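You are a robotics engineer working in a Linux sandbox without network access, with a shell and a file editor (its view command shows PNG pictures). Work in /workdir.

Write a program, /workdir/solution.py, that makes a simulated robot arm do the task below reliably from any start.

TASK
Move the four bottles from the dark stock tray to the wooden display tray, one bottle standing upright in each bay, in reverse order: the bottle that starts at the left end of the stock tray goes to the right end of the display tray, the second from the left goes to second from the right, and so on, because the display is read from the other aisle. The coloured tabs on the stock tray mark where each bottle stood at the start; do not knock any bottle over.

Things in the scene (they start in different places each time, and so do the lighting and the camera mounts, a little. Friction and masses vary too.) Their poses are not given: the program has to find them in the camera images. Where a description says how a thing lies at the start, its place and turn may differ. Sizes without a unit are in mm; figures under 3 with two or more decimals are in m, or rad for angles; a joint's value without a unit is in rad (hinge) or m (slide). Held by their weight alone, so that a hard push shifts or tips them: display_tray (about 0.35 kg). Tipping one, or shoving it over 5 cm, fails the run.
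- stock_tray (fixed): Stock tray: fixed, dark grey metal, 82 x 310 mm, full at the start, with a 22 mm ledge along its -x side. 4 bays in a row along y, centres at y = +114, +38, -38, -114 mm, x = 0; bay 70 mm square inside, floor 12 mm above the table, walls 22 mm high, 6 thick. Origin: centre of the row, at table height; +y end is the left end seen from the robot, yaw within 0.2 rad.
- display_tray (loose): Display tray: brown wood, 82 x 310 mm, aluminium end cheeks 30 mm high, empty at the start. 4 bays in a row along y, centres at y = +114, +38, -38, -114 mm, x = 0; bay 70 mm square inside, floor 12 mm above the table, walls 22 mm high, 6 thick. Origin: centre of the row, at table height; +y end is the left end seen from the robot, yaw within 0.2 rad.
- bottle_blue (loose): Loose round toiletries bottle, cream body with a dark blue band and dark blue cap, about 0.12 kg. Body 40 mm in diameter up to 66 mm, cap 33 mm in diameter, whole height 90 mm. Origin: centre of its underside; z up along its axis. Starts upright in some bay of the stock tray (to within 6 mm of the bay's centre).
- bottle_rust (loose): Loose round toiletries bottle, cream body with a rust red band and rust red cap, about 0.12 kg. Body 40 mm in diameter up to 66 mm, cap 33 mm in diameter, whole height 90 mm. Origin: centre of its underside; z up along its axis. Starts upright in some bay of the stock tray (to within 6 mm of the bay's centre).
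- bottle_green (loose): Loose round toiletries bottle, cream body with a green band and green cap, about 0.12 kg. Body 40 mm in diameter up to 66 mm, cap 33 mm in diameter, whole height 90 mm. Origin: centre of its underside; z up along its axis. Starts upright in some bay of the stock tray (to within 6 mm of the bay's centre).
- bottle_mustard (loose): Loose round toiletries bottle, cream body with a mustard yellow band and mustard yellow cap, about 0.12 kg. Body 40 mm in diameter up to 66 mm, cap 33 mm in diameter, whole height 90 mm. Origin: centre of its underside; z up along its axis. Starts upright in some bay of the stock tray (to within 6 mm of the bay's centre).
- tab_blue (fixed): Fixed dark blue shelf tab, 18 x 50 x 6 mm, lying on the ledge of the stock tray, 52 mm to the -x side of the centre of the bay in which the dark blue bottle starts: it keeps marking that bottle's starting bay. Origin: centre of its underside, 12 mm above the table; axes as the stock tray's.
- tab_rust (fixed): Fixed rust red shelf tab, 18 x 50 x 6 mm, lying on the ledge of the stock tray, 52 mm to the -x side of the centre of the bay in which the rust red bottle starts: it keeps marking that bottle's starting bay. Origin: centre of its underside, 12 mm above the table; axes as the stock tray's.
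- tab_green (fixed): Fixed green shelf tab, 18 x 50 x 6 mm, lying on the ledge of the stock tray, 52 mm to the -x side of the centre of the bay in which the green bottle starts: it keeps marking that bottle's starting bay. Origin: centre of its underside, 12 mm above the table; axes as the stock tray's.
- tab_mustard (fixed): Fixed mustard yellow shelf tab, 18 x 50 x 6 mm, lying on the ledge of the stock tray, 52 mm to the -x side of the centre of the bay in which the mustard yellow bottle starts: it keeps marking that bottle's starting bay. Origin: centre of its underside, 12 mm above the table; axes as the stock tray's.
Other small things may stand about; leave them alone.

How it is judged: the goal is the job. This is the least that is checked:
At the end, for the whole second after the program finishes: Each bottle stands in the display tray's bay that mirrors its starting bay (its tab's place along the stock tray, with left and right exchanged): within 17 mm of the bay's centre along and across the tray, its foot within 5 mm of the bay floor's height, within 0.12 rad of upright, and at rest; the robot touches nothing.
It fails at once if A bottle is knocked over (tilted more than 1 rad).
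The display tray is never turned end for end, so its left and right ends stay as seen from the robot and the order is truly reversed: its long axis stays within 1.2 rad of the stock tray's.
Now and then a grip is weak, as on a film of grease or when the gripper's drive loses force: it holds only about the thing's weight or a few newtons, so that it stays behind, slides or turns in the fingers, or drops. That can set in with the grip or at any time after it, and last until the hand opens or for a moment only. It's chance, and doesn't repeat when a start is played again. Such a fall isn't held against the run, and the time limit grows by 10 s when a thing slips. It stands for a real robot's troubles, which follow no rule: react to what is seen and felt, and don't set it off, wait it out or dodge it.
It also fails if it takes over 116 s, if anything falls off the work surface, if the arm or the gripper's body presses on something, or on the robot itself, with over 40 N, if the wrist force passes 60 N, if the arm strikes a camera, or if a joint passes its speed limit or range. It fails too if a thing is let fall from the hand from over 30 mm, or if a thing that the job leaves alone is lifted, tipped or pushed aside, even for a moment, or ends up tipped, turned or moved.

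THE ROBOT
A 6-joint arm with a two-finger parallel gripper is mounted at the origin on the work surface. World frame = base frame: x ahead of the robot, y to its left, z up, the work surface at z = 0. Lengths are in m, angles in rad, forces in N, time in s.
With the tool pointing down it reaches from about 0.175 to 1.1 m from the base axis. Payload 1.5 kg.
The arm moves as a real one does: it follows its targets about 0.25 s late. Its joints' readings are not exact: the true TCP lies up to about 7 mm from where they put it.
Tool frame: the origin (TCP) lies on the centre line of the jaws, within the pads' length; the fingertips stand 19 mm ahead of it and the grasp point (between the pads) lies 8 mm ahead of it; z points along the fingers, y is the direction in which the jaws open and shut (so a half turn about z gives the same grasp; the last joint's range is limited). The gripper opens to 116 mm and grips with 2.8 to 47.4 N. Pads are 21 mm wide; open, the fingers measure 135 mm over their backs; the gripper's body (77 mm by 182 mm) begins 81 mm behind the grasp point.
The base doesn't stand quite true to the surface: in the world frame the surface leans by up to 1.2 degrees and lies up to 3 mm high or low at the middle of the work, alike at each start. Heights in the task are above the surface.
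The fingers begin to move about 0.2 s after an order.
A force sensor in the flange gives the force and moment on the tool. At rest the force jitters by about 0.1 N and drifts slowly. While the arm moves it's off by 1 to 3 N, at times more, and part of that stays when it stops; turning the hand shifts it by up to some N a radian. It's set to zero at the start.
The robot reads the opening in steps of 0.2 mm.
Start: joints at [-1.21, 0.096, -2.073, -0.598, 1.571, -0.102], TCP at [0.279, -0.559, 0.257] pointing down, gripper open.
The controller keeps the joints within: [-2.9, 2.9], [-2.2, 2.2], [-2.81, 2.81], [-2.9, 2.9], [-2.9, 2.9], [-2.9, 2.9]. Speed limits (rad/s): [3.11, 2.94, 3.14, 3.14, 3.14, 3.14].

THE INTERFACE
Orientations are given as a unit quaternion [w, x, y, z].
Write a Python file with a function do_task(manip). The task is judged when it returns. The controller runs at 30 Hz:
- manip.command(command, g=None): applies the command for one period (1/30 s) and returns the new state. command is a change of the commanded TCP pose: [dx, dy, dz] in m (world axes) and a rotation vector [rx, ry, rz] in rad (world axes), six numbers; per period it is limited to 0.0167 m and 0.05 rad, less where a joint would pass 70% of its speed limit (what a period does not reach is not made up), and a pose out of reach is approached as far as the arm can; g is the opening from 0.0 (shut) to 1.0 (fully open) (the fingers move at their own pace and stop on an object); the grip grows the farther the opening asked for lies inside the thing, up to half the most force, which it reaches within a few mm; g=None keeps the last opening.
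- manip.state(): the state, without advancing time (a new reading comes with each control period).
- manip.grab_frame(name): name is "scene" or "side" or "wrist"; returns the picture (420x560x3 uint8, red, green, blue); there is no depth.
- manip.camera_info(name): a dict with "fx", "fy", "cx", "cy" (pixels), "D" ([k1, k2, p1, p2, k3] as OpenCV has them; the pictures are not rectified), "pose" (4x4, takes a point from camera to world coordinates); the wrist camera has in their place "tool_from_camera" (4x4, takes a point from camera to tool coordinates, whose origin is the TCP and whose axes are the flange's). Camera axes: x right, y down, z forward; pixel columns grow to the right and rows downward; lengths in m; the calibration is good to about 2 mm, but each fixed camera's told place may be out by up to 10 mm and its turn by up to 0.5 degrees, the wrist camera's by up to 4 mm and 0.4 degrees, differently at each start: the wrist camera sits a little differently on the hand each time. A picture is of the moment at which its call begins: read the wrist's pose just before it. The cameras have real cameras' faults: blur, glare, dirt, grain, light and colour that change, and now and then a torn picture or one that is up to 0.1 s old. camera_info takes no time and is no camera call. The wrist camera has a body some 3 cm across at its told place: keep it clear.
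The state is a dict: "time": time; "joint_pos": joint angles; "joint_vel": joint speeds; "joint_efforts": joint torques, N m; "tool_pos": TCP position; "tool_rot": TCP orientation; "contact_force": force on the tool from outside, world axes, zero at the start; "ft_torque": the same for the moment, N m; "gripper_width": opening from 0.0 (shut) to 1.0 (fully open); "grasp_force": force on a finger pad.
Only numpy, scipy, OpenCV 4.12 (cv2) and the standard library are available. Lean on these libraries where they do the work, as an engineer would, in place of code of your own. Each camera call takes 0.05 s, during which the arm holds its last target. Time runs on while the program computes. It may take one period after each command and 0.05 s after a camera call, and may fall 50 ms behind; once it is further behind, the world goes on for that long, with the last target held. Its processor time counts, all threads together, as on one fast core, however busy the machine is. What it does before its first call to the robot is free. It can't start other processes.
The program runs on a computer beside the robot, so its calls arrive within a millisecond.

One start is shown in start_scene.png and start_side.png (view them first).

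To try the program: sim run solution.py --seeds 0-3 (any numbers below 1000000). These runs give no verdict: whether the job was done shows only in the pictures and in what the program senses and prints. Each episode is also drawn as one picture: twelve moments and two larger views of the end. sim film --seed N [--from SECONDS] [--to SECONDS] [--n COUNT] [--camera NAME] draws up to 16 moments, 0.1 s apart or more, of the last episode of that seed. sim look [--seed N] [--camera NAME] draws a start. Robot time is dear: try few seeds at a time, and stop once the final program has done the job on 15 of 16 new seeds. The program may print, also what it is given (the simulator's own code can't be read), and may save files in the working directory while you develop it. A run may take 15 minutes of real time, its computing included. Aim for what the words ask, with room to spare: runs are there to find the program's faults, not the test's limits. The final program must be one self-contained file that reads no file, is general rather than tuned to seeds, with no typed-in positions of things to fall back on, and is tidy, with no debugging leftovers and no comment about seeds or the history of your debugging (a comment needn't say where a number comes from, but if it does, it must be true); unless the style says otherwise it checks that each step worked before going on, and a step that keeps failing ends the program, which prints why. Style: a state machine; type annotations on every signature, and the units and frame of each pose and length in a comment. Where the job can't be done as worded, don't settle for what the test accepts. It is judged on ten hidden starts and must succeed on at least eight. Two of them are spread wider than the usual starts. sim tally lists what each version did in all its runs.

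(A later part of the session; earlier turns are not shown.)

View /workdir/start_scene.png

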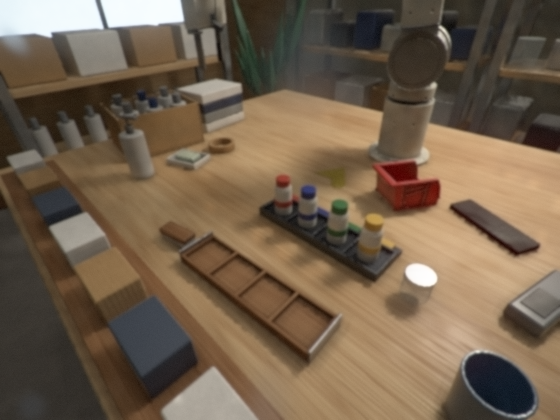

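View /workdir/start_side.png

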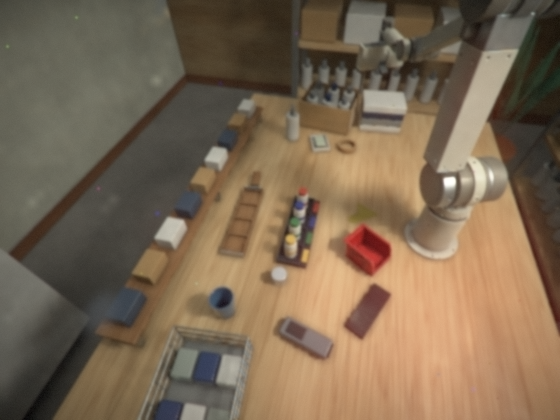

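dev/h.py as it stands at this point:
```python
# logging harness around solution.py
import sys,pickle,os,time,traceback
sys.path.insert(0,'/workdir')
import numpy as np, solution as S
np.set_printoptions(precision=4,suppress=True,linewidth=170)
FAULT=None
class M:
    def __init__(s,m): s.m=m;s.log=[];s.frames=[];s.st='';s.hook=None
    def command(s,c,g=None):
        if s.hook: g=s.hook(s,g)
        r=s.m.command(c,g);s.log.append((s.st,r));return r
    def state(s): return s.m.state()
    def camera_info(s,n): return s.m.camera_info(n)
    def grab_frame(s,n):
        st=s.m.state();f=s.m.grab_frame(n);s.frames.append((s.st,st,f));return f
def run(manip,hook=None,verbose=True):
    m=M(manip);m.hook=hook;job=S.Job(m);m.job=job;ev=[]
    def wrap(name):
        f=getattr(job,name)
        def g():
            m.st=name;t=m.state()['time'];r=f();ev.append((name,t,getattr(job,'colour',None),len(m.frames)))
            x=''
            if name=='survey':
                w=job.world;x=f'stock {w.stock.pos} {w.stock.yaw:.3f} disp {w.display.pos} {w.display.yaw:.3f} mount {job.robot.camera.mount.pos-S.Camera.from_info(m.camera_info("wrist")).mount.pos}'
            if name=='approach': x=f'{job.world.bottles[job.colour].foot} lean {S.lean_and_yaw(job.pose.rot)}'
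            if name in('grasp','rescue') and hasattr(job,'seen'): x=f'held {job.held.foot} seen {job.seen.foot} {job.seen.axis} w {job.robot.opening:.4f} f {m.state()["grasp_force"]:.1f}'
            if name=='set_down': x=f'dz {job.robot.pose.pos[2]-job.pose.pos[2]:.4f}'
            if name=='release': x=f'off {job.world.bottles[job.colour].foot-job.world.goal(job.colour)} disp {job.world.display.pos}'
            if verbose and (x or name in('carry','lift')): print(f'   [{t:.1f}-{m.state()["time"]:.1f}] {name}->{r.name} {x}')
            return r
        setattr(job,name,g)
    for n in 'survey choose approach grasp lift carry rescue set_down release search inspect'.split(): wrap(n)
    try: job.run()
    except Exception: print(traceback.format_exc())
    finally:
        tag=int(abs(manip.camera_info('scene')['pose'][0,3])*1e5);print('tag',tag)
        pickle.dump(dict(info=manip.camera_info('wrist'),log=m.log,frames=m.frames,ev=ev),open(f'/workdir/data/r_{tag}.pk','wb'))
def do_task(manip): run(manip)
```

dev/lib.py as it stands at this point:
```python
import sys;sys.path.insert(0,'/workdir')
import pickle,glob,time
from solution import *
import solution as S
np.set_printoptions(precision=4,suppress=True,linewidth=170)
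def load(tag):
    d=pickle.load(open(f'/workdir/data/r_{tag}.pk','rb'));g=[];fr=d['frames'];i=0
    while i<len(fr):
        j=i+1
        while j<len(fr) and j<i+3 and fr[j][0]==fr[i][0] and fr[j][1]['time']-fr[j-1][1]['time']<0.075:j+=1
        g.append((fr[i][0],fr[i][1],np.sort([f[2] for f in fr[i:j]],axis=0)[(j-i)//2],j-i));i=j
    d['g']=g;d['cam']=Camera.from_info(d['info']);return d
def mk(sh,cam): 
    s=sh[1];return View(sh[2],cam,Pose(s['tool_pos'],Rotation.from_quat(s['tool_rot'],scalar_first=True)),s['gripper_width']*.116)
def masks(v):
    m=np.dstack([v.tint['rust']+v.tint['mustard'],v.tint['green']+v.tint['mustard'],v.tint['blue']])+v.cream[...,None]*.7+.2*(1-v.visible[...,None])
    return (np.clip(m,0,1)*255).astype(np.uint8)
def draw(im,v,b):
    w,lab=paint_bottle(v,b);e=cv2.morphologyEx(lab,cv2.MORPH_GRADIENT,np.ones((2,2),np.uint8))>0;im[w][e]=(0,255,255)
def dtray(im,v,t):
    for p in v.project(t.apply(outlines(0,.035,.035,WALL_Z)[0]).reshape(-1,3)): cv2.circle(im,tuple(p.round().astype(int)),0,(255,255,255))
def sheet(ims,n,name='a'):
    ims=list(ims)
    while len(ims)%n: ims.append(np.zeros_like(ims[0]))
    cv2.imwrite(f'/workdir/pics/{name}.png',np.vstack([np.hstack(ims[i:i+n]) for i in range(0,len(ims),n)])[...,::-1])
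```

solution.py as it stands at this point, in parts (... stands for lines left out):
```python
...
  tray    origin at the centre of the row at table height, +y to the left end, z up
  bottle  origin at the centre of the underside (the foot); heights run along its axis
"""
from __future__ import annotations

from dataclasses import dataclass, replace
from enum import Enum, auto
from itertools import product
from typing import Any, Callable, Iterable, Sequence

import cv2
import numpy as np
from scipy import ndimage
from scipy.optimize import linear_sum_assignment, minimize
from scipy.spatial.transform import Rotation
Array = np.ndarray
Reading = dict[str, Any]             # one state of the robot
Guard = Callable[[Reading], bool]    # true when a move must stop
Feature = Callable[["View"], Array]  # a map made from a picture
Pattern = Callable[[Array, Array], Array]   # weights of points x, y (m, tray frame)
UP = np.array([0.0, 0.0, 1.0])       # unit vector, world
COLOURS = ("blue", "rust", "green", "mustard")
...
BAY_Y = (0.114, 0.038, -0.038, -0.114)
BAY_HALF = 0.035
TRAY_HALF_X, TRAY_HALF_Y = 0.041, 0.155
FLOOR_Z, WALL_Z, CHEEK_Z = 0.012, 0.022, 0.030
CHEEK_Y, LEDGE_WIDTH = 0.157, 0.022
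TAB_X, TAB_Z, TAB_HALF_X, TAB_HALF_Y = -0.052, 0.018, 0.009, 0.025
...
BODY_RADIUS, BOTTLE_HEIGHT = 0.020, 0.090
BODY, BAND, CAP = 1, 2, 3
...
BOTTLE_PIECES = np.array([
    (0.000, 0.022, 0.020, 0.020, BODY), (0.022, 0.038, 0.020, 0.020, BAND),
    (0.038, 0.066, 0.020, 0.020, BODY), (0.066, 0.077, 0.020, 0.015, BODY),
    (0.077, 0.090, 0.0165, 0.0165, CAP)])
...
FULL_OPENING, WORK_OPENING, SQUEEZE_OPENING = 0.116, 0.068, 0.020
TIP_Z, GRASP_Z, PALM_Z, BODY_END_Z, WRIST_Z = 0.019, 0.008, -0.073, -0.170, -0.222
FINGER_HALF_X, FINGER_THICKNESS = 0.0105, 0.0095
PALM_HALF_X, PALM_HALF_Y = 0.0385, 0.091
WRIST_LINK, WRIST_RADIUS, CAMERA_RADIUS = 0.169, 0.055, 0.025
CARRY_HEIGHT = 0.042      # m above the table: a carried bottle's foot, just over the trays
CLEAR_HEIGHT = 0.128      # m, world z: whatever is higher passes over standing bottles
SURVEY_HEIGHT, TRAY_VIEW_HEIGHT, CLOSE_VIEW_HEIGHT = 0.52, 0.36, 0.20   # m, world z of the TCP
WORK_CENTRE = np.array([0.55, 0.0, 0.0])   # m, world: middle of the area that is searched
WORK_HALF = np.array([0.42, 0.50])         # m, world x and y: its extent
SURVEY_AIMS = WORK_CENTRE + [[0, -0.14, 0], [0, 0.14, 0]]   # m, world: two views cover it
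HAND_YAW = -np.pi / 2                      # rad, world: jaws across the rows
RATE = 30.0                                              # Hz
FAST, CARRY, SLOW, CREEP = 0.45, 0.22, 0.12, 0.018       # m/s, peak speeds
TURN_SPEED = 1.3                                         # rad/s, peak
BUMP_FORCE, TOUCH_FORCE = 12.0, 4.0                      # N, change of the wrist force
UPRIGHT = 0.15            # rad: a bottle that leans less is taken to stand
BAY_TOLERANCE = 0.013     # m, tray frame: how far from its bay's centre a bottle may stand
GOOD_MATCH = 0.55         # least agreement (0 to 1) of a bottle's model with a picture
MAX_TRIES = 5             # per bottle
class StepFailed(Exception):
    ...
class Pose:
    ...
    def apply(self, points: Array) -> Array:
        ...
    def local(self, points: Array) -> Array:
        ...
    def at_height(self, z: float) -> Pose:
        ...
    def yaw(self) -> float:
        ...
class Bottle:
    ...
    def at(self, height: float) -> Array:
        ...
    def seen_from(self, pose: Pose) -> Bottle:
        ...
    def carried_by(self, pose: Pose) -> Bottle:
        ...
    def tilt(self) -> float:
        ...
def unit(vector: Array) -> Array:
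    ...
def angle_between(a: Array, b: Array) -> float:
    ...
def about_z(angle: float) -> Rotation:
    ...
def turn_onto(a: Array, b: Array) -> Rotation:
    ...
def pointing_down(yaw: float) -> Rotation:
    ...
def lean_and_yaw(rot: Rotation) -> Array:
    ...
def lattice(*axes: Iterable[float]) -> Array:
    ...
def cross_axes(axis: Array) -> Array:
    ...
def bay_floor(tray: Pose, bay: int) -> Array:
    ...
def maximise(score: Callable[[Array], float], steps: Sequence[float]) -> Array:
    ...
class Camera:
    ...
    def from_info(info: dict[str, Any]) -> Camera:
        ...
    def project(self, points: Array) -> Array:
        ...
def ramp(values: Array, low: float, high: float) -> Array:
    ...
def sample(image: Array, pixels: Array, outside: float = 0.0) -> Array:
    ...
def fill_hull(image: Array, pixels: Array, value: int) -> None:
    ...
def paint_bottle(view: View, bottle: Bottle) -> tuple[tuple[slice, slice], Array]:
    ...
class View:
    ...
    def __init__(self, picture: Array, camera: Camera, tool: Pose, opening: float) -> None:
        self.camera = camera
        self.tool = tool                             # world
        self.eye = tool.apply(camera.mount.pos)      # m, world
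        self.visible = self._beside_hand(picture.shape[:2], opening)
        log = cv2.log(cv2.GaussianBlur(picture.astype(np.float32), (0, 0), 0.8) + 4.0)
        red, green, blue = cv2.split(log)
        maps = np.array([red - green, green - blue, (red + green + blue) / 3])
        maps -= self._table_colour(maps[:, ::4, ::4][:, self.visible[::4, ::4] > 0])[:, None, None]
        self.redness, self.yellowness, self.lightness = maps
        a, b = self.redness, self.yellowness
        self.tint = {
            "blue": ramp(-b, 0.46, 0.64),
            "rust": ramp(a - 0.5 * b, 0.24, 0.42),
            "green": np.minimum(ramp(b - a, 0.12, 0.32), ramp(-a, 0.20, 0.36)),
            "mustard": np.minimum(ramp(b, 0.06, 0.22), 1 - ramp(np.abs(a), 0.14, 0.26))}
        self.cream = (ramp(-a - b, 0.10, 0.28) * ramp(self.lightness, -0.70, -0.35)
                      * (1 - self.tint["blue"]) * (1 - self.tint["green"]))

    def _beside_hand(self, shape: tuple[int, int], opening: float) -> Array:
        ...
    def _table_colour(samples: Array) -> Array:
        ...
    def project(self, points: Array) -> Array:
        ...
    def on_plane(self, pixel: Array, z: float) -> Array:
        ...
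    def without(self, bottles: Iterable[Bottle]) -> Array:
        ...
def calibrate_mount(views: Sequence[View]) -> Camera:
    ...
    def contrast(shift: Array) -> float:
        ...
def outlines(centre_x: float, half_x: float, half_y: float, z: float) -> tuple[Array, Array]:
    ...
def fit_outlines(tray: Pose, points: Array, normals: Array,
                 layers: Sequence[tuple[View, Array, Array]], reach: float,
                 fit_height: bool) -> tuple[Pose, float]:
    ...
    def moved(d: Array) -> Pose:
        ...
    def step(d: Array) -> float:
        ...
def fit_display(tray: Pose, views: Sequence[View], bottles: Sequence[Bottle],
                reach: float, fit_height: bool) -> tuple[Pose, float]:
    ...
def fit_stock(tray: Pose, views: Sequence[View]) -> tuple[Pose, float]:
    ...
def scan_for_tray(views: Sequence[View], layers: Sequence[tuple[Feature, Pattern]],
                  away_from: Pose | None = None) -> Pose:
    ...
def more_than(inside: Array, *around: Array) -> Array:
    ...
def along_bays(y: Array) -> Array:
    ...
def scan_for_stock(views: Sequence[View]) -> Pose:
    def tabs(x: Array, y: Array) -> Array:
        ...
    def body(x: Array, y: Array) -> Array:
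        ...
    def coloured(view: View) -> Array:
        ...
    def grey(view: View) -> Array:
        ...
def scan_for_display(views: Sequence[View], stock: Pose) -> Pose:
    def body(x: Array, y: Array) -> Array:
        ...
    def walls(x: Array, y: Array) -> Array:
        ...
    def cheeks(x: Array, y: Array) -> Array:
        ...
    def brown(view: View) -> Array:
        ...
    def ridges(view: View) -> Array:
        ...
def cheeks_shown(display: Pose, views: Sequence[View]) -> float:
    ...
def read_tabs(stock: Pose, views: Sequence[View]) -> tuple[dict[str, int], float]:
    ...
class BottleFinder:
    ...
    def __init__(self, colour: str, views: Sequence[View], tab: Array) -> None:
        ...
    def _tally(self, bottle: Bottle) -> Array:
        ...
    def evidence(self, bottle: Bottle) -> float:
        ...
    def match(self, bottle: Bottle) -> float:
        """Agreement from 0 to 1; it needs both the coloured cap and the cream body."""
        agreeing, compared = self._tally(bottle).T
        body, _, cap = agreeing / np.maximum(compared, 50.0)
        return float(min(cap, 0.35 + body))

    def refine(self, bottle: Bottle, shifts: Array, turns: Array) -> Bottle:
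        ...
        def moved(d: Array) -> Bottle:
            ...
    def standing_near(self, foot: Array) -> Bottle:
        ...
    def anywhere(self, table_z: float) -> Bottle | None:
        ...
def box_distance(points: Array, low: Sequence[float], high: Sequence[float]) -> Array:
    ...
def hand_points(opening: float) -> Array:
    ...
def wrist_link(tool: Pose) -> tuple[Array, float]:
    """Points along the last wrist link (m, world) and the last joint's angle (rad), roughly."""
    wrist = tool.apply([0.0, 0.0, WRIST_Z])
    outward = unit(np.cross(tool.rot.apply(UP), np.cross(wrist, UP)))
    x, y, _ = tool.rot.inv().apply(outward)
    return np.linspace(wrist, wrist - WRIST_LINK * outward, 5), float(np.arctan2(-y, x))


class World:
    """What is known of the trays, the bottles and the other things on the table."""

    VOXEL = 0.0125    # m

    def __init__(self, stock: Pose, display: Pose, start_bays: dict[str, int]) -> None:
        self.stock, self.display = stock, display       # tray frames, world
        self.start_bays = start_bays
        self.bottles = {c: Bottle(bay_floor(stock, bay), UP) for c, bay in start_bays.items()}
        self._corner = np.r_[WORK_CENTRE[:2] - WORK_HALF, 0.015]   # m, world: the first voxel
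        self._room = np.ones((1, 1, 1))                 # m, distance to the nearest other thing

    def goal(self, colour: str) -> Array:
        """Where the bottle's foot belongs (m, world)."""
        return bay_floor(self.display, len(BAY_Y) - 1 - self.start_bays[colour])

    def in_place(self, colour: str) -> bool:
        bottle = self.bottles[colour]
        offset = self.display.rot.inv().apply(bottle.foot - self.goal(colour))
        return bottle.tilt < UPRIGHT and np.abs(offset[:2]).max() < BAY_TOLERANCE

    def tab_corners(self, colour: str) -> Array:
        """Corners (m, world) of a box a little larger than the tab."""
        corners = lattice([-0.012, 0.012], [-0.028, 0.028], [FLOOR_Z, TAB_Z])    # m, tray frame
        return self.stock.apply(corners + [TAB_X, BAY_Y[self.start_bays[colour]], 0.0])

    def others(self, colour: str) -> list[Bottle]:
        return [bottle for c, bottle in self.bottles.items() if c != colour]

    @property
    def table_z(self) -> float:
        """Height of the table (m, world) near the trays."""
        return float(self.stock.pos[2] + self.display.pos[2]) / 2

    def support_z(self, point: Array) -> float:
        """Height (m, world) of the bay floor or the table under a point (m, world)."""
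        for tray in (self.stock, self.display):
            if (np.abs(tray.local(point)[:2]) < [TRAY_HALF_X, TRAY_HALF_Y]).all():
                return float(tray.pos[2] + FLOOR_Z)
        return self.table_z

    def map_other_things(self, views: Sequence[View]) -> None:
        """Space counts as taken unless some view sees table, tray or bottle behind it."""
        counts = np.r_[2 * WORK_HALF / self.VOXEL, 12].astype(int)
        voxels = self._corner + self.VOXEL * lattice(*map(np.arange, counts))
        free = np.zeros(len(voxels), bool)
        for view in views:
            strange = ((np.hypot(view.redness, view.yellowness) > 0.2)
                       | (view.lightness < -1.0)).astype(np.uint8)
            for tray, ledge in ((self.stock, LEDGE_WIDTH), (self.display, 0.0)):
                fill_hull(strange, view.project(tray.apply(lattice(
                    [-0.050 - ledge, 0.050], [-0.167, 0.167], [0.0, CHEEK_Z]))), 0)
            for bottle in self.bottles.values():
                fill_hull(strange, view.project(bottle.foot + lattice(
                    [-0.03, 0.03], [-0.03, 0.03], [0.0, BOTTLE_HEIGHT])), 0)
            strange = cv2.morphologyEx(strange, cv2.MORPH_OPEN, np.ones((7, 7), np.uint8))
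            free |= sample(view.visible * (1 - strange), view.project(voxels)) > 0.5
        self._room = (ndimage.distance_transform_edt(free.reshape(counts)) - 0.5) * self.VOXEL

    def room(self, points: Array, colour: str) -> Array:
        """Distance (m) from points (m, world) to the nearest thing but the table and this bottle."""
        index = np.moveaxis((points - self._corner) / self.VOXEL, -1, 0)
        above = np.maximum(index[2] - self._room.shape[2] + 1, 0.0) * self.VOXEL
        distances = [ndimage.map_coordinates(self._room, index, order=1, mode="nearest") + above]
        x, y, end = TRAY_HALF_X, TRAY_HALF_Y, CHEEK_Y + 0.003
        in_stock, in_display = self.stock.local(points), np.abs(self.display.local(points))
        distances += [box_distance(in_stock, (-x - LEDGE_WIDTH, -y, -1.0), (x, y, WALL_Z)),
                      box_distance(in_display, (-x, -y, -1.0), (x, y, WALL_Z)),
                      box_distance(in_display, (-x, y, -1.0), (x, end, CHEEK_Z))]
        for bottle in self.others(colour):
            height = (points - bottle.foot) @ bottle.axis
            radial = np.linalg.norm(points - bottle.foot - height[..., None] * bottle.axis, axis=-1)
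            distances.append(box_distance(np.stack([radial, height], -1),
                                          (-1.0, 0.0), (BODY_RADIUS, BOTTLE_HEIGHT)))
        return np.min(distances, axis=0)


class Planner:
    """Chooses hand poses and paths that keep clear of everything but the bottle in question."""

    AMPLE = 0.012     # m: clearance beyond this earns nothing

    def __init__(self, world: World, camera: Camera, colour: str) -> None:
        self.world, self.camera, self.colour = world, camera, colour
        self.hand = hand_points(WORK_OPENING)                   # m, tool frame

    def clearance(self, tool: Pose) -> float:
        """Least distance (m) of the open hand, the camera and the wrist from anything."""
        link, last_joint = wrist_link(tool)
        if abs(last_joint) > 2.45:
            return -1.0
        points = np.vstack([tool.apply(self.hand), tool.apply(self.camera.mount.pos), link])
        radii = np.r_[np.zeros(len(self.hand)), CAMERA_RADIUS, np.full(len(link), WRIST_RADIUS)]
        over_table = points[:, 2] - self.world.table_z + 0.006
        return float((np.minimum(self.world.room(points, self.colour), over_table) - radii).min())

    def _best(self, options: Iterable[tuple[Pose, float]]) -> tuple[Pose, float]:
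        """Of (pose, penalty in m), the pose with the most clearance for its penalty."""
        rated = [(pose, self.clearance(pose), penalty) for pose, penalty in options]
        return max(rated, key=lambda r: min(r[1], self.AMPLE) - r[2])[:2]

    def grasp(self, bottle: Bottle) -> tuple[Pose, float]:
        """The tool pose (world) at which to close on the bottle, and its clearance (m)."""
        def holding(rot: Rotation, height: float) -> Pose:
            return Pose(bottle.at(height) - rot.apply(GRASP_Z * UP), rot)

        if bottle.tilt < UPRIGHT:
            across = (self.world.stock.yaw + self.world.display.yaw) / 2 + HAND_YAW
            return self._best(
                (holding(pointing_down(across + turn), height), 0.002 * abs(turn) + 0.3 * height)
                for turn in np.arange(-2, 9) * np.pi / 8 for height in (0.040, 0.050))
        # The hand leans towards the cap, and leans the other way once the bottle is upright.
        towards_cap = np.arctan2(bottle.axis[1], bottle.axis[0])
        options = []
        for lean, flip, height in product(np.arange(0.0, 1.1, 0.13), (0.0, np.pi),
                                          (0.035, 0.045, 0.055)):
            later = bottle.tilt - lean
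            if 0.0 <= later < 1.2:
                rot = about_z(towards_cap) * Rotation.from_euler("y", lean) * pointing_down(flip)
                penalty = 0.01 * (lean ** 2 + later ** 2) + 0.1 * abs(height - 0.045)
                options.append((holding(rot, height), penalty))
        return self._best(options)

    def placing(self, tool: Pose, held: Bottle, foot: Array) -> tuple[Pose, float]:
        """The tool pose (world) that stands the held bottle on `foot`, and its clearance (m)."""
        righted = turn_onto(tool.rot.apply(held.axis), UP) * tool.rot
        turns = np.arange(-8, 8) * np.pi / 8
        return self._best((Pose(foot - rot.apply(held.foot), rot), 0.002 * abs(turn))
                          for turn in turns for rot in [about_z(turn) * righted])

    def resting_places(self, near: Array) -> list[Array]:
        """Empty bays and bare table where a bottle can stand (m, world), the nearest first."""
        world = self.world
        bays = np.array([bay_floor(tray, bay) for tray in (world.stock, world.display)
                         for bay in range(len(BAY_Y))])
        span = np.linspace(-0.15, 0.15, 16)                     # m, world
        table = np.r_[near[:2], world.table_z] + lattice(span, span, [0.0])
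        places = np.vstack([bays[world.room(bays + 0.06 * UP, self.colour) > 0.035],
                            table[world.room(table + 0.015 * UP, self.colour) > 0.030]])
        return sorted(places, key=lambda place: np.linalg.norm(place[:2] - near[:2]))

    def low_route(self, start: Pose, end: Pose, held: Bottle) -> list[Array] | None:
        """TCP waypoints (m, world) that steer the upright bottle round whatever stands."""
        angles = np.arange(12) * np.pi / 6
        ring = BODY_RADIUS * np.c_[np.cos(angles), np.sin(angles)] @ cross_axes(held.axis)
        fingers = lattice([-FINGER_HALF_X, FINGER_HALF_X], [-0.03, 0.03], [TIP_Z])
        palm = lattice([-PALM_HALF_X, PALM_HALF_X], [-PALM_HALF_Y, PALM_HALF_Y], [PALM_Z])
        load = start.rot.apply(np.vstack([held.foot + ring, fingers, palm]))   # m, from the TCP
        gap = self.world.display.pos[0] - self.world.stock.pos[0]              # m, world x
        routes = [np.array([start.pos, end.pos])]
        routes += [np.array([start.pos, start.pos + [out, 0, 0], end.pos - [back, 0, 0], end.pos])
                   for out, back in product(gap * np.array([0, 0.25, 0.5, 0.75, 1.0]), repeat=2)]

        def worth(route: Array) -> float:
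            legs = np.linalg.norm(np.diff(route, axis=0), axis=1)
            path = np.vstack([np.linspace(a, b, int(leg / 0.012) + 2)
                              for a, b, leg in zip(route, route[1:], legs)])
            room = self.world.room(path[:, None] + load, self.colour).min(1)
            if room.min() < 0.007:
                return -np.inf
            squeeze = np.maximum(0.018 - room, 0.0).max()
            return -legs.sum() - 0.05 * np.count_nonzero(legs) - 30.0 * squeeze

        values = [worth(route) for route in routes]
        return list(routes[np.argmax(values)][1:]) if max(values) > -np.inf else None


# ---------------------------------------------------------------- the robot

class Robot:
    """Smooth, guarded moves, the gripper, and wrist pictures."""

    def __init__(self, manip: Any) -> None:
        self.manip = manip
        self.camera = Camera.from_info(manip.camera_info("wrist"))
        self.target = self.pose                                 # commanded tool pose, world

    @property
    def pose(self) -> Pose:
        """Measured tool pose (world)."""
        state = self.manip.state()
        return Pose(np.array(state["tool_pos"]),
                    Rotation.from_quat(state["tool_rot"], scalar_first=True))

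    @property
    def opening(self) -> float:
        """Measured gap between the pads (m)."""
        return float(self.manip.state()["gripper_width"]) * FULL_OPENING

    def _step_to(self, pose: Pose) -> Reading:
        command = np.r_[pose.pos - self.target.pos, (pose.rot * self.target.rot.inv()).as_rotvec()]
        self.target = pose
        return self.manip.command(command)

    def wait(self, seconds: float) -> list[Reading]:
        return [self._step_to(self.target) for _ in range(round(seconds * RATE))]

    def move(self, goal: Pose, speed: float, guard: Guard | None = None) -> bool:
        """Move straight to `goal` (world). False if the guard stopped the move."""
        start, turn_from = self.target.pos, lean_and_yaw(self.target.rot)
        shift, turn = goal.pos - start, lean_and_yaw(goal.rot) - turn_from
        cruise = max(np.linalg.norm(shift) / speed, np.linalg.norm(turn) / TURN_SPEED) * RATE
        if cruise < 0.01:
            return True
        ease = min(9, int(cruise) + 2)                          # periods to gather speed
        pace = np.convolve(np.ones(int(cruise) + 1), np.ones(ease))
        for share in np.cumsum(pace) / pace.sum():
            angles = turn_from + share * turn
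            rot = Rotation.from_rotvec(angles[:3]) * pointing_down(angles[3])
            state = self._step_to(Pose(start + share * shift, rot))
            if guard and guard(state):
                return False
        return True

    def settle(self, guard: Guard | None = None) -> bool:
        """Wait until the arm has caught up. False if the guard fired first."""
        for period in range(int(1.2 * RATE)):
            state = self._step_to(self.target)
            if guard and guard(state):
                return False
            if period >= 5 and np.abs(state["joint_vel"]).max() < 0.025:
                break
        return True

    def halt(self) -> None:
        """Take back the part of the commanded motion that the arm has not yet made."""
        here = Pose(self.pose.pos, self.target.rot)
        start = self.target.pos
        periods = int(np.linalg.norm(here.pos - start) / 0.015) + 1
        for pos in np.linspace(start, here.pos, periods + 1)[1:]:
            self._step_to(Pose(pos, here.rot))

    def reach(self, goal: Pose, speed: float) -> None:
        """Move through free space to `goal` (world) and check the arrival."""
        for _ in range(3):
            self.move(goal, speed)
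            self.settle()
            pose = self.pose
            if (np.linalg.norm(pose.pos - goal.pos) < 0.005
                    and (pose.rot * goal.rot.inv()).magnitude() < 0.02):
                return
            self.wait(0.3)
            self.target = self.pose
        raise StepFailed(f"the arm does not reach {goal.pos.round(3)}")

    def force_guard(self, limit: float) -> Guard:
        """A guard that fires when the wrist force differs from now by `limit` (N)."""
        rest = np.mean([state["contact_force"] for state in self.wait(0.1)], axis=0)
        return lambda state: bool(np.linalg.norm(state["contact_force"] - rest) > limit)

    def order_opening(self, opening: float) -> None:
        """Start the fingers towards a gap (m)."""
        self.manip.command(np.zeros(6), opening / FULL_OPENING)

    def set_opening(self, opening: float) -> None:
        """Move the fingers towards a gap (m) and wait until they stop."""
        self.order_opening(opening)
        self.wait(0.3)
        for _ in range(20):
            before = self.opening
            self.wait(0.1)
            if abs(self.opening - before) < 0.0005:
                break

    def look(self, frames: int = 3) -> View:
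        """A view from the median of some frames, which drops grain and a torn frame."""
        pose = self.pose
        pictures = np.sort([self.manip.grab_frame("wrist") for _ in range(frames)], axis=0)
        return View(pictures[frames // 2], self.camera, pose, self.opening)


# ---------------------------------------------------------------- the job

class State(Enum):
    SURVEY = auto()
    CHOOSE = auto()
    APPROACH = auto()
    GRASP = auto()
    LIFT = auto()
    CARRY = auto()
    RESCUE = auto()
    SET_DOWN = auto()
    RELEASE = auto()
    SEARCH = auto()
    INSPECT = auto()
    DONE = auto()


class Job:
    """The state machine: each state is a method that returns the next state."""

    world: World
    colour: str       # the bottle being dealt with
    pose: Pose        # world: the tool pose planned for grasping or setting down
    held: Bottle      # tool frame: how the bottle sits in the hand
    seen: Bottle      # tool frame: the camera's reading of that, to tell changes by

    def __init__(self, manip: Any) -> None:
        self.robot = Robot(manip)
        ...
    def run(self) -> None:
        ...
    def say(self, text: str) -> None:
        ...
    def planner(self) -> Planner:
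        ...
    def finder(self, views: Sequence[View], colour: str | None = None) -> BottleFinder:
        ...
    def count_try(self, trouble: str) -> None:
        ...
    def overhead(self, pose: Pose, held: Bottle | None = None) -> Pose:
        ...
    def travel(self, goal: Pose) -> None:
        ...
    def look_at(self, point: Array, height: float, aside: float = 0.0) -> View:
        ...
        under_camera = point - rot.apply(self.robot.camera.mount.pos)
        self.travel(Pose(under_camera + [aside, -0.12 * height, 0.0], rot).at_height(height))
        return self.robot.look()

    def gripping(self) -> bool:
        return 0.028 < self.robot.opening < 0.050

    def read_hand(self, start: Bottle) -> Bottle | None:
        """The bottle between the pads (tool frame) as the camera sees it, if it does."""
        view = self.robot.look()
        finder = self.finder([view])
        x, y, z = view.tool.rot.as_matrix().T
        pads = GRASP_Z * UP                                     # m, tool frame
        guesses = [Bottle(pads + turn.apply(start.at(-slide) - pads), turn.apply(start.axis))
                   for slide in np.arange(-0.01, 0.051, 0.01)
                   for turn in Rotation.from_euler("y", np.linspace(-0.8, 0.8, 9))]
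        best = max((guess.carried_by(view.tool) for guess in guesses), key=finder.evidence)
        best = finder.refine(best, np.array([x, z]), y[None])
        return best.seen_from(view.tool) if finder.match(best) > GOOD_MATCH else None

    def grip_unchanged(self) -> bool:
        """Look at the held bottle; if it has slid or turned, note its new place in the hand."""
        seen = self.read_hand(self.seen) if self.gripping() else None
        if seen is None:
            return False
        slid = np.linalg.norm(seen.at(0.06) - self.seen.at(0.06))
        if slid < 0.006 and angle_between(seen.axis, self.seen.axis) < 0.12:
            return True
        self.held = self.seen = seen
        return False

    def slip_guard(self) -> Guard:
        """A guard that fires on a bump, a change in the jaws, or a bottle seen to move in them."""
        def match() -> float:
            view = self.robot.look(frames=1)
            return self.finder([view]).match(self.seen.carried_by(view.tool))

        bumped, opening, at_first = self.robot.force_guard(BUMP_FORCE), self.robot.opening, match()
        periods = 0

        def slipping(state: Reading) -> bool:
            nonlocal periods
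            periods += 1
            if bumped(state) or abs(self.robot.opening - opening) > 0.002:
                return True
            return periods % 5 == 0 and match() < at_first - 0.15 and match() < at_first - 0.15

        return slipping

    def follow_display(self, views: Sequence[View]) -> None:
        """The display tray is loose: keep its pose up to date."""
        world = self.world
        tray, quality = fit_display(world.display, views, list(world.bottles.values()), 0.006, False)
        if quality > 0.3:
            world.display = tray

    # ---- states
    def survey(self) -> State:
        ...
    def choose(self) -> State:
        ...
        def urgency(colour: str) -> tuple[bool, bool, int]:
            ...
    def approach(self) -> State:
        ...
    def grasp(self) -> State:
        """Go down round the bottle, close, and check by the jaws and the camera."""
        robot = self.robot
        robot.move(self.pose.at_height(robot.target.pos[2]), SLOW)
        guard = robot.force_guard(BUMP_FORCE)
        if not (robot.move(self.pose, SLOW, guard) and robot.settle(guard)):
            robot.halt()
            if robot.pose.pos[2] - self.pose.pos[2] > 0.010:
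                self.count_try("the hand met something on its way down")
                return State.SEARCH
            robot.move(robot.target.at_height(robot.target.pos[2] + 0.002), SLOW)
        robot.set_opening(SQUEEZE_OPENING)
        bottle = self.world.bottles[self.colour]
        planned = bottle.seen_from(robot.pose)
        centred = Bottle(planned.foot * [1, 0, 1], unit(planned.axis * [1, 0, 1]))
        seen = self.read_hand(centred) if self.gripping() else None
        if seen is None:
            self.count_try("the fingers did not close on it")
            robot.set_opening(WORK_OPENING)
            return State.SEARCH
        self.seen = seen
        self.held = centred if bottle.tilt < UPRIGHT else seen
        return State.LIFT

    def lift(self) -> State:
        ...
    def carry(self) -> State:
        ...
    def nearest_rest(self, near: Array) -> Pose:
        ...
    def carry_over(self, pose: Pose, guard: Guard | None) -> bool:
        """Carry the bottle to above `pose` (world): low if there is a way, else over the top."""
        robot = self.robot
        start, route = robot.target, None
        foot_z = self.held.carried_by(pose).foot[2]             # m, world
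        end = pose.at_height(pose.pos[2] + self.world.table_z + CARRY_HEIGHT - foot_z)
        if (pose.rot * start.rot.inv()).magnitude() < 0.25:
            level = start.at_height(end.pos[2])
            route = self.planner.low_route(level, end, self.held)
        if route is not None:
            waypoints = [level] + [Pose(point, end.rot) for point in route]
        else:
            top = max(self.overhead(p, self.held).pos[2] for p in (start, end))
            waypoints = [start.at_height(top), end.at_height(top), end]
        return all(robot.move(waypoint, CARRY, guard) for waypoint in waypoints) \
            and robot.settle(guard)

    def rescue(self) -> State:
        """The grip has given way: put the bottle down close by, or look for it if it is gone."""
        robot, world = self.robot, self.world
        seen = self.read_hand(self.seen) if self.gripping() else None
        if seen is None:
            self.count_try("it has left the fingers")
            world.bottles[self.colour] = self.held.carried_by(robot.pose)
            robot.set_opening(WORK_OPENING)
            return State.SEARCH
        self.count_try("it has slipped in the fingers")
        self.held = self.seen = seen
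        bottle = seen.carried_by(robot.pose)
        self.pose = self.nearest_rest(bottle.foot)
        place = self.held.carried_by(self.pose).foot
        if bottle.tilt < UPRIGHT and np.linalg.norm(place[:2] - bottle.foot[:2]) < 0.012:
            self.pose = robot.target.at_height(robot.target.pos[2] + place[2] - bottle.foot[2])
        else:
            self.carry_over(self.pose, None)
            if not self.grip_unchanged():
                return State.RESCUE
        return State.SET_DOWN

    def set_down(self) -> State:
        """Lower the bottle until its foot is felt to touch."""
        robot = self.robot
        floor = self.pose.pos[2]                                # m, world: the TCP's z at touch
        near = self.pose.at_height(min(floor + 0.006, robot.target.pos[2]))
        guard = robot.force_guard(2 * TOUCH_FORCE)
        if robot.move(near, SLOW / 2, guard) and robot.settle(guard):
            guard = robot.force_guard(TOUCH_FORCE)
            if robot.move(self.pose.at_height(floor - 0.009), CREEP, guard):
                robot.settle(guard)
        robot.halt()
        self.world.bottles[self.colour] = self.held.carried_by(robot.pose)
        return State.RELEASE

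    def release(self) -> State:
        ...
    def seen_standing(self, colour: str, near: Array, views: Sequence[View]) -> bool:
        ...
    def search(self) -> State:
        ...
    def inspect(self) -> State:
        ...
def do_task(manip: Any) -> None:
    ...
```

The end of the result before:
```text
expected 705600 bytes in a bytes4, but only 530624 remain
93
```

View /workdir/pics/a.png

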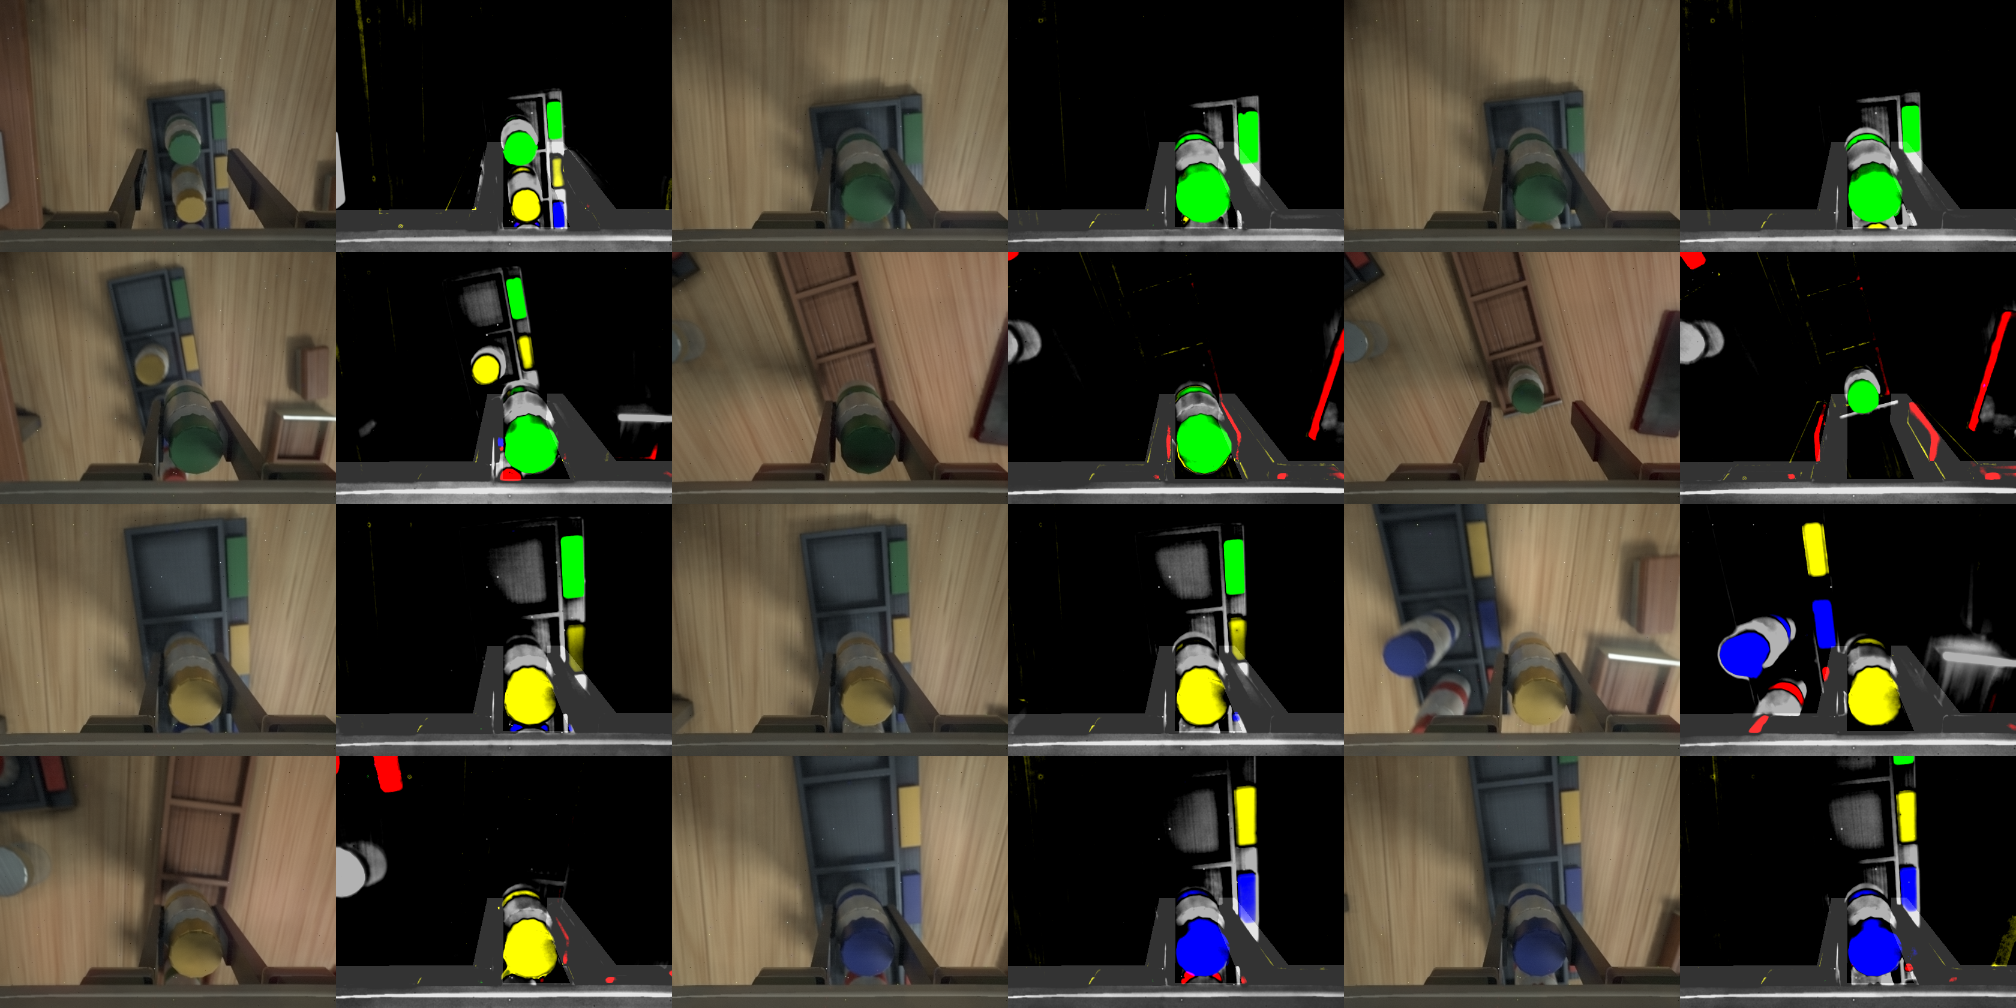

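```bash
cd /workdir; python3 - <<'E'
exec(open('dev/ed.py').read())
rep('''        self.cream = (ramp(-a - b, 0.10, 0.28) * ramp(self.lightness, -0.70, -0.35)
''','''        warm_or_light = self.lightness + 1.5 * (a + b)          # the stock tray is neither
        self.cream = (ramp(-a - b, 0.08, 0.22) * ramp(warm_or_light, -1.40, -1.05)
''')
rep('''        """Agreement from 0 to 1; it needs both the coloured cap and the cream body."""
        agreeing, compared = self._tally(bottle).T
        body, _, cap = agreeing / np.maximum(compared, 50.0)
        return float(min(cap, 0.35 + body))
''','''        """Agreement from 0 to 1: it needs the coloured cap, and cream as far as the body shows."""
        body, _, cap = self._tally(bottle)
        both = body + 0.3 * cap
        return float(min(cap[0] / max(cap[1], 50.0), 0.3 + both[0] / max(both[1], 1.0)))

    def cap_match(self, bottle: Bottle) -> float:
        """The share (0 to 1) of the model's cap that has the bottle's colour."""
        agreeing, compared = self._tally(bottle)[2]
        return float(agreeing / max(compared, 50.0))
''')
a=s.index("    def read_hand(");b=s.index("    def follow_display")
s=s[:a]+'''    def read_hand(self, start: Bottle) -> Bottle | None:
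        """How the camera sees the bottle (tool frame), slid and turned from `start`, if at all."""
        view = self.robot.look()
        finder = self.finder([view])
        pads = Pose(np.zeros(3), Rotation.identity())

        def slipped(slide: float, turn: float) -> Bottle:
            """Slid out along the fingers (m) and turned about the jaws' axis (rad)."""
            turned = start.carried_by(replace(pads, rot=Rotation.from_rotvec([0.0, turn, 0.0])))
            return Bottle(turned.foot - slide * turned.axis, turned.axis)

        def evidence(slip: Array) -> float:
            return finder.evidence(slipped(*slip).carried_by(view.tool))

        slip = max(lattice(np.arange(-0.014, 0.06, 0.007), np.linspace(-0.9, 0.9, 13)), key=evidence)
        seen = slipped(*slip + maximise(lambda d: evidence(slip + d), np.array([0.003, 0.07])))
        return seen if finder.match(seen.carried_by(view.tool)) > GOOD_MATCH else None

    def cap_in_hand(self, frames: int) -> float:
        """How well (0 to 1) the cap fills the place where it was last seen in the hand."""
        view = self.robot.look(frames)
        return self.finder([view]).cap_match(self.seen.carried_by(view.tool))

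    def take_hold(self, seen: Bottle, held: Bottle) -> None:
        """Note the bottle's place in the hand (tool frame), to tell later changes by."""
        self.seen, self.held = seen, held
        self.slip_level = self.cap_in_hand(3) - 0.12

    def grip_unchanged(self) -> bool:
        return self.gripping() and self.cap_in_hand(3) > self.slip_level

    def slip_guard(self) -> Guard:
        """A guard that fires on a bump, a change in the jaws, or a cap seen to move, twice."""
        bumped, opening = self.robot.force_guard(BUMP_FORCE), self.robot.opening
        periods = count(1)

        def slipping(state: Reading) -> bool:
            if bumped(state) or abs(self.robot.opening - opening) > 0.002:
                return True
            return next(periods) % 5 == 0 and all(self.cap_in_hand(1) < self.slip_level
                                                  for _ in range(2))

        return slipping

'''+s[b:]
rep('''        pads = Pose(np.zeros(3), Rotation.identity())
''','')
rep("start.carried_by(replace(pads, rot=Rotation.from_rotvec([0.0, turn, 0.0])))","start.carried_by(Pose(np.zeros(3), Rotation.from_rotvec([0.0, turn, 0.0])))")
rep("Slid out along the fingers (m) and turned about the jaws' axis (rad).","Slid foot first (m) and turned about the jaws' axis (rad).")
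rep("from itertools import product","from itertools import count, product")
rep('''        self.seen = seen
        self.held = centred if bottle.tilt < UPRIGHT else seen
''','''        self.take_hold(seen, centred)
''')
rep("        self.held = self.seen = seen\n        bottle = seen","        self.take_hold(seen, seen)\n        bottle = seen")
rep('''to tell changes by

    def __init__''','''to tell changes by
    slip_level: float   # a match of the held cap below this means that it has moved

    def __init__''')
rep('''        if (pose.rot * start.rot.inv()).magnitude() < 0.25:
            level = start.at_height(end.pos[2])
            route = self.planner.low_route(level, end, self.held)
        if route is not None:
            waypoints = [level] + [Pose(point, end.rot) for point in route]
''','''        level = start.at_height(end.pos[2])
        if all(angle_between(p.rot.apply(UP), -UP) < 0.3 for p in (start, end)):
            route = self.planner.low_route(level, end, self.held)
        if route is not None:
            waypoints = [level, *(Pose(point, start.rot) for point in route), end]
''')
rep("floor - 0.009","floor - 0.012")
save()
E
python3 - <<'E'
s=open('/workdir/dev/h.py').read()
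s=s.replace("pickle.dump(dict(info=manip.camera_info('wrist'),log=m.log,frames=m.frames,ev=ev),open(f'/workdir/data/r_{tag}.pk','wb'))",
"print('end',m.state()['time']);import cv2;pickle.dump(dict(info=manip.camera_info('wrist'),log=m.log,frames=[(a,b,cv2.imencode('.jpg',f,[cv2.IMWRITE_JPEG_QUALITY,97,cv2.IMWRITE_JPEG_SAMPLING_FACTOR,cv2.IMWRITE_JPEG_SAMPLING_FACTOR_444])[1]) for a,b,f in m.frames],ev=ev),open(f'/workdir/data/r_{tag}.pk','wb'))")
s=s.replace("""x=f'dz {job.robot.pose.pos[2]-job.pose.pos[2]:.4f}'""","""x=f'dz {job.robot.pose.pos[2]-job.pose.pos[2]:.4f} {S.lean_and_yaw(job.pose.rot)}'""")
s=s.replace("""            if name=='release'""","""            if name in('lift','carry'): x=f'level {job.slip_level:.2f} caps {np.array(caps).round(2)}';caps.clear()\n            if name=='release'""")
s=s.replace("    def wrap(name):","""    caps=[];cf=job.cap_in_hand
    def cc(n): v=cf(n);caps.append(v);return v
    job.cap_in_hand=cc
    def wrap(name):""")
open('/workdir/dev/h.py','w').write(s)
s=open('/workdir/dev/lib.py').read()
s=s.replace("fr=d['frames'];","fr=[(a,b,cv2.imdecode(f,1)) for a,b,f in d['frames']];")
open('/workdir/dev/lib.py','w').write(s)
E
sim run dev/h.py --seeds 2-4
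```

```text
seed 2: ran (35.86 s, 1.68 s of it while the program computed)
  peaks (forces smoothed over 0.04 s; joint_speed as a share of its limit): {'wrist_N': 3.34, 'joint_speed': 0.4}
  printed:
      7.5 s  stock, left to right: green, blue, mustard, rust
       [0.0-7.5] survey->CHOOSE stock [ 0.551   0.0179 -0.0036] -0.176 disp [ 0.687   0.1382 -0.0033] -0.191 mount [ 0.0037 -0.0017  0.0009]
       [7.5-9.2] approach->GRASP [ 0.5315 -0.0898  0.0084] lean [ 0.      0.      0.     -1.7543]
       [9.2-11.8] grasp->LIFT held [-0.0005  0.      0.049 ] seen [-0.0025  0.      0.052 ] [ 0.0394  0.     -0.9992] w 0.0395 f 23.7
       [11.8-12.9] lift->CARRY level 0.54 caps [0.66 0.67]
       [12.9-15.5] carry->RESCUE level 0.54 caps [0.66 0.67 0.57 0.64 0.58 0.57 0.54 0.5  0.48 0.48]
     15.7 s  rust: it has left the fingers
       [15.5-16.4] rescue->SEARCH held [-0.0005  0.      0.049 ] seen [-0.0025  0.      0.052 ] [ 0.0394  0.     -0.9992] w 0.0680 f 0.0
     21.7 s  rust: found at [0.656 0.008 0.023], tilt 1.36 rad
       [21.7-24.9] approach->GRASP [0.6561 0.0079 0.0229] lean [-0.2573  0.0373  0.      1.427 ]
       [24.9-27.5] grasp->LIFT held [-0.0484 -0.      0.0337] seen [-0.0519  0.      0.0336] [ 0.9024  0.     -0.431 ] w 0.0395 f 23.7
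       [27.5-28.4] lift->CARRY level 0.86 caps [0.98 0.98]
     31.5 s  rust: the carry was interrupted
       [28.4-31.5] carry->LIFT level 0.86 caps [0.98 0.98 0.98 0.98 0.98 0.98 0.98 0.98 0.97 0.84 0.85 0.96]
       [31.5-32.4] lift->CARRY level 0.86 caps [0.96]
       [32.4-33.8] carry->RESCUE level 0.86 caps [0.96 0.95 0.82 0.71 0.45]
     34.0 s  rust: it has slipped in the fingers
     34.4 s  Stopped in RESCUE: there is no room to put the rust bottle down.
    tag 89553
    end 34.4417
seed 3: ran (58.96 s, 1.23 s of it while the program computed)
  peaks (forces smoothed over 0.04 s; joint_speed as a share of its limit): {'wrist_N': 25.56, 'joint_speed': 0.37}
  printed:
      7.8 s  stock, left to right: blue, mustard, rust, green
       [0.0-7.8] survey->CHOOSE stock [ 0.6779  0.0154 -0.004 ] 0.019 disp [ 0.4727 -0.0209 -0.0033] -0.147 mount [ 0.0005 -0.001   0.0032]
       [7.8-9.3] approach->GRASP [ 0.6783 -0.0943  0.008 ] lean [ 0.      0.      0.     -1.6346]
       [9.3-11.9] grasp->LIFT held [-0.0005  0.      0.049 ] seen [0.0003 0.     0.0542] [-0.0131  0.     -0.9999] w 0.0395 f 23.7
       [11.9-12.9] lift->CARRY level 0.83 caps [0.95 0.92]
       [12.9-15.8] carry->SET_DOWN level 0.83 caps [0.92 0.93 0.94 0.95 0.94 0.94 0.92 0.9  0.92 0.91 0.92 0.92 0.92]
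       [15.8-18.0] set_down->RELEASE dz -0.0041 [-0.0017  0.0001  0.     -1.6346]
     20.1 s  green: in its bay
       [18.0-20.1] release->CHOOSE off [-0.      0.0002  0.    ] disp [ 0.471  -0.023  -0.0033]
       [20.1-21.6] approach->GRASP [ 0.6773 -0.0243  0.008 ] lean [ 0.      0.      0.     -1.6426]
       [21.6-24.1] grasp->LIFT held [-0.0005  0.      0.0491] seen [-0.0015  0.      0.0527] [ 0.0195  0.     -0.9998] w 0.0395 f 23.7
       [24.1-25.2] lift->CARRY level 0.85 caps [0.97 0.96]
       [25.2-27.4] carry->SET_DOWN level 0.85 caps [0.96 0.95 0.95 0.94 0.95 0.95 0.97 0.96 0.96 0.96]
       [27.4-29.4] set_down->RELEASE dz -0.0016 [-0.0016  0.0001  0.     -1.6426]
     31.5 s  rust: in its bay
       [29.4-31.5] release->CHOOSE off [ 0.0011 -0.0023  0.    ] disp [ 0.4716 -0.0225 -0.0033]
       [31.5-33.0] approach->GRASP [0.6777 0.0515 0.008 ] lean [ 0.     0.     0.    -1.633]
       [33.0-35.5] grasp->LIFT held [-0.0005  0.      0.0491] seen [-0.0028  0.      0.052 ] [ 0.0454  0.     -0.999 ] w 0.0395 f 23.7
       [35.5-36.5] lift->CARRY level 0.81 caps [0.93 0.93]
       [36.5-39.3] carry->SET_DOWN level 0.81 caps [0.93 0.92 0.93 0.95 0.95 0.95 0.95 0.95 0.95 0.95 0.95 0.95]
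       [39.3-41.3] set_down->RELEASE dz 0.0002 [-0.0013  0.0001  0.     -1.633 ]
     43.3 s  mustard: in its bay
       [41.3-43.3] release->CHOOSE off [ 0.0009 -0.0019  0.    ] disp [ 0.4723 -0.0211 -0.0033]
       [43.3-44.9] approach->GRASP [0.6736 0.131  0.008 ] lean [ 0.      0.      0.     -1.6328]
       [44.9-47.5] grasp->LIFT held [-0.0004  0.      0.0491] seen [-0.0025  0.      0.0522] [ 0.0401  0.     -0.9992] w 0.0395 f 23.7
       [47.5-48.5] lift->CARRY level 0.77 caps [0.89 0.85]
       [48.5-52.0] carry->SET_DOWN level 0.77 caps [0.85 0.84 0.89 0.84 0.85 0.84 0.83 0.82 0.83 0.83 0.82 0.81 0.82 0.82 0.82 0.82]
       [52.0-53.8] set_down->RELEASE dz 0.0022 [-0.0012  0.0001  0.     -1.6328]
     55.9 s  blue: in its bay
       [53.8-55.9] release->CHOOSE off [0.0007 0.0019 0.    ] disp [ 0.4727 -0.0235 -0.0033]
     57.5 s  All four bottles stand in their bays.
    tag 89604
    end 57.4667
seed 4: ran (57.07 s, 1.35 s of it while the program computed)
  peaks (forces smoothed over 0.04 s; joint_speed as a share of its limit): {'wrist_N': 14.55, 'joint_speed': 0.37}
  printed:
      7.5 s  stock, left to right: mustard, green, rust, blue
       [0.0-7.5] survey->CHOOSE stock [ 0.53    0.0314 -0.0048] -0.166 disp [ 0.6534  0.0226 -0.0032] -0.136 mount [-0.0003 -0.0012 -0.0013]
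       [7.5-9.1] approach->GRASP [ 0.5099 -0.0762  0.0072] lean [ 0.      0.      0.     -1.7218]
       [9.1-11.8] grasp->LIFT held [-0.0004  0.      0.0489] seen [-0.0003  0.      0.0531] [-0.0019  0.     -1.    ] w 0.0395 f 23.7
       [11.8-12.8] lift->CARRY level 0.70 caps [0.82 0.8 ]
       [12.8-15.9] carry->SET_DOWN level 0.70 caps [0.8  0.79 0.8  0.81 0.82 0.84 0.85 0.86 0.86 0.86 0.86 0.86 0.87 0.86]
       [15.9-18.1] set_down->RELEASE dz -0.0041 [-0.0017  0.0003  0.     -1.7218]
     20.1 s  blue: in its bay
       [18.1-20.1] release->CHOOSE off [-0.0006  0.0011  0.    ] disp [ 0.6541  0.0211 -0.0032]
       [20.1-21.6] approach->GRASP [ 0.5232 -0.0054  0.0072] lean [ 0.      0.      0.     -1.7249]
       [21.6-24.1] grasp->LIFT held [-0.0006  0.      0.0489] seen [-0.0014  0.      0.0518] [ 0.0177  0.     -0.9998] w 0.0395 f 23.7
       [24.1-25.2] lift->CARRY level 0.85 caps [0.97 0.95]
       [25.2-27.0] carry->SET_DOWN level 0.85 caps [0.95 0.96 0.96 0.95 0.95 0.94 0.94 0.94]
       [27.0-29.1] set_down->RELEASE dz -0.0022 [-0.0015  0.0002  0.     -1.7249]
     31.1 s  rust: in its bay
       [29.1-31.1] release->CHOOSE off [ 0.0019 -0.0015  0.    ] disp [ 0.6541  0.0217 -0.0032]
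       [31.1-32.5] approach->GRASP [0.5344 0.0713 0.0072] lean [ 0.     0.     0.    -1.724]
       [32.5-35.1] grasp->LIFT held [-0.0004  0.      0.0489] seen [-0.0002  0.      0.0531] [-0.0027  0.     -1.    ] w 0.0395 f 23.7
       [35.1-36.1] lift->CARRY level 0.81 caps [0.93 0.91]
       [36.1-37.9] carry->SET_DOWN level 0.81 caps [0.91 0.92 0.92 0.91 0.92 0.9  0.9  0.9 ]
       [37.9-39.9] set_down->RELEASE dz -0.0003 [-0.0012  0.0002  0.     -1.724 ]
     41.9 s  green: in its bay
       [39.9-41.9] release->CHOOSE off [0.0006 0.0001 0.    ] disp [ 0.6545  0.0216 -0.0032]
       [41.9-43.3] approach->GRASP [0.5485 0.1392 0.0072] lean [ 0.      0.      0.     -1.7235]
       [43.3-46.0] grasp->LIFT held [-0.0004  0.      0.049 ] seen [-0.0008  0.      0.0526] [ 0.0082  0.     -1.    ] w 0.0395 f 23.7
       [46.0-47.0] lift->CARRY level 0.83 caps [0.95 0.95]
       [47.0-50.1] carry->SET_DOWN level 0.83 caps [0.95 0.95 0.95 0.93 0.94 0.94 0.94 0.95 0.95 0.95 0.95 0.95 0.95 0.95]
       [50.1-52.0] set_down->RELEASE dz 0.0015 [-0.0012  0.0002  0.     -1.7235]
     54.0 s  mustard: in its bay
       [52.0-54.0] release->CHOOSE off [0.0006 0.0018 0.    ] disp [ 0.6543  0.0198 -0.0032]
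     55.6 s  All four bottles stand in their bays.
    tag 89316
    end 55.5917
seed 2 drawn, picture: /workdir/pics/film_12_2.png
seed 3 drawn, picture: /workdir/pics/film_12_3.png
seed 4 drawn, picture: /workdir/pics/film_12_4.png
3 run
```

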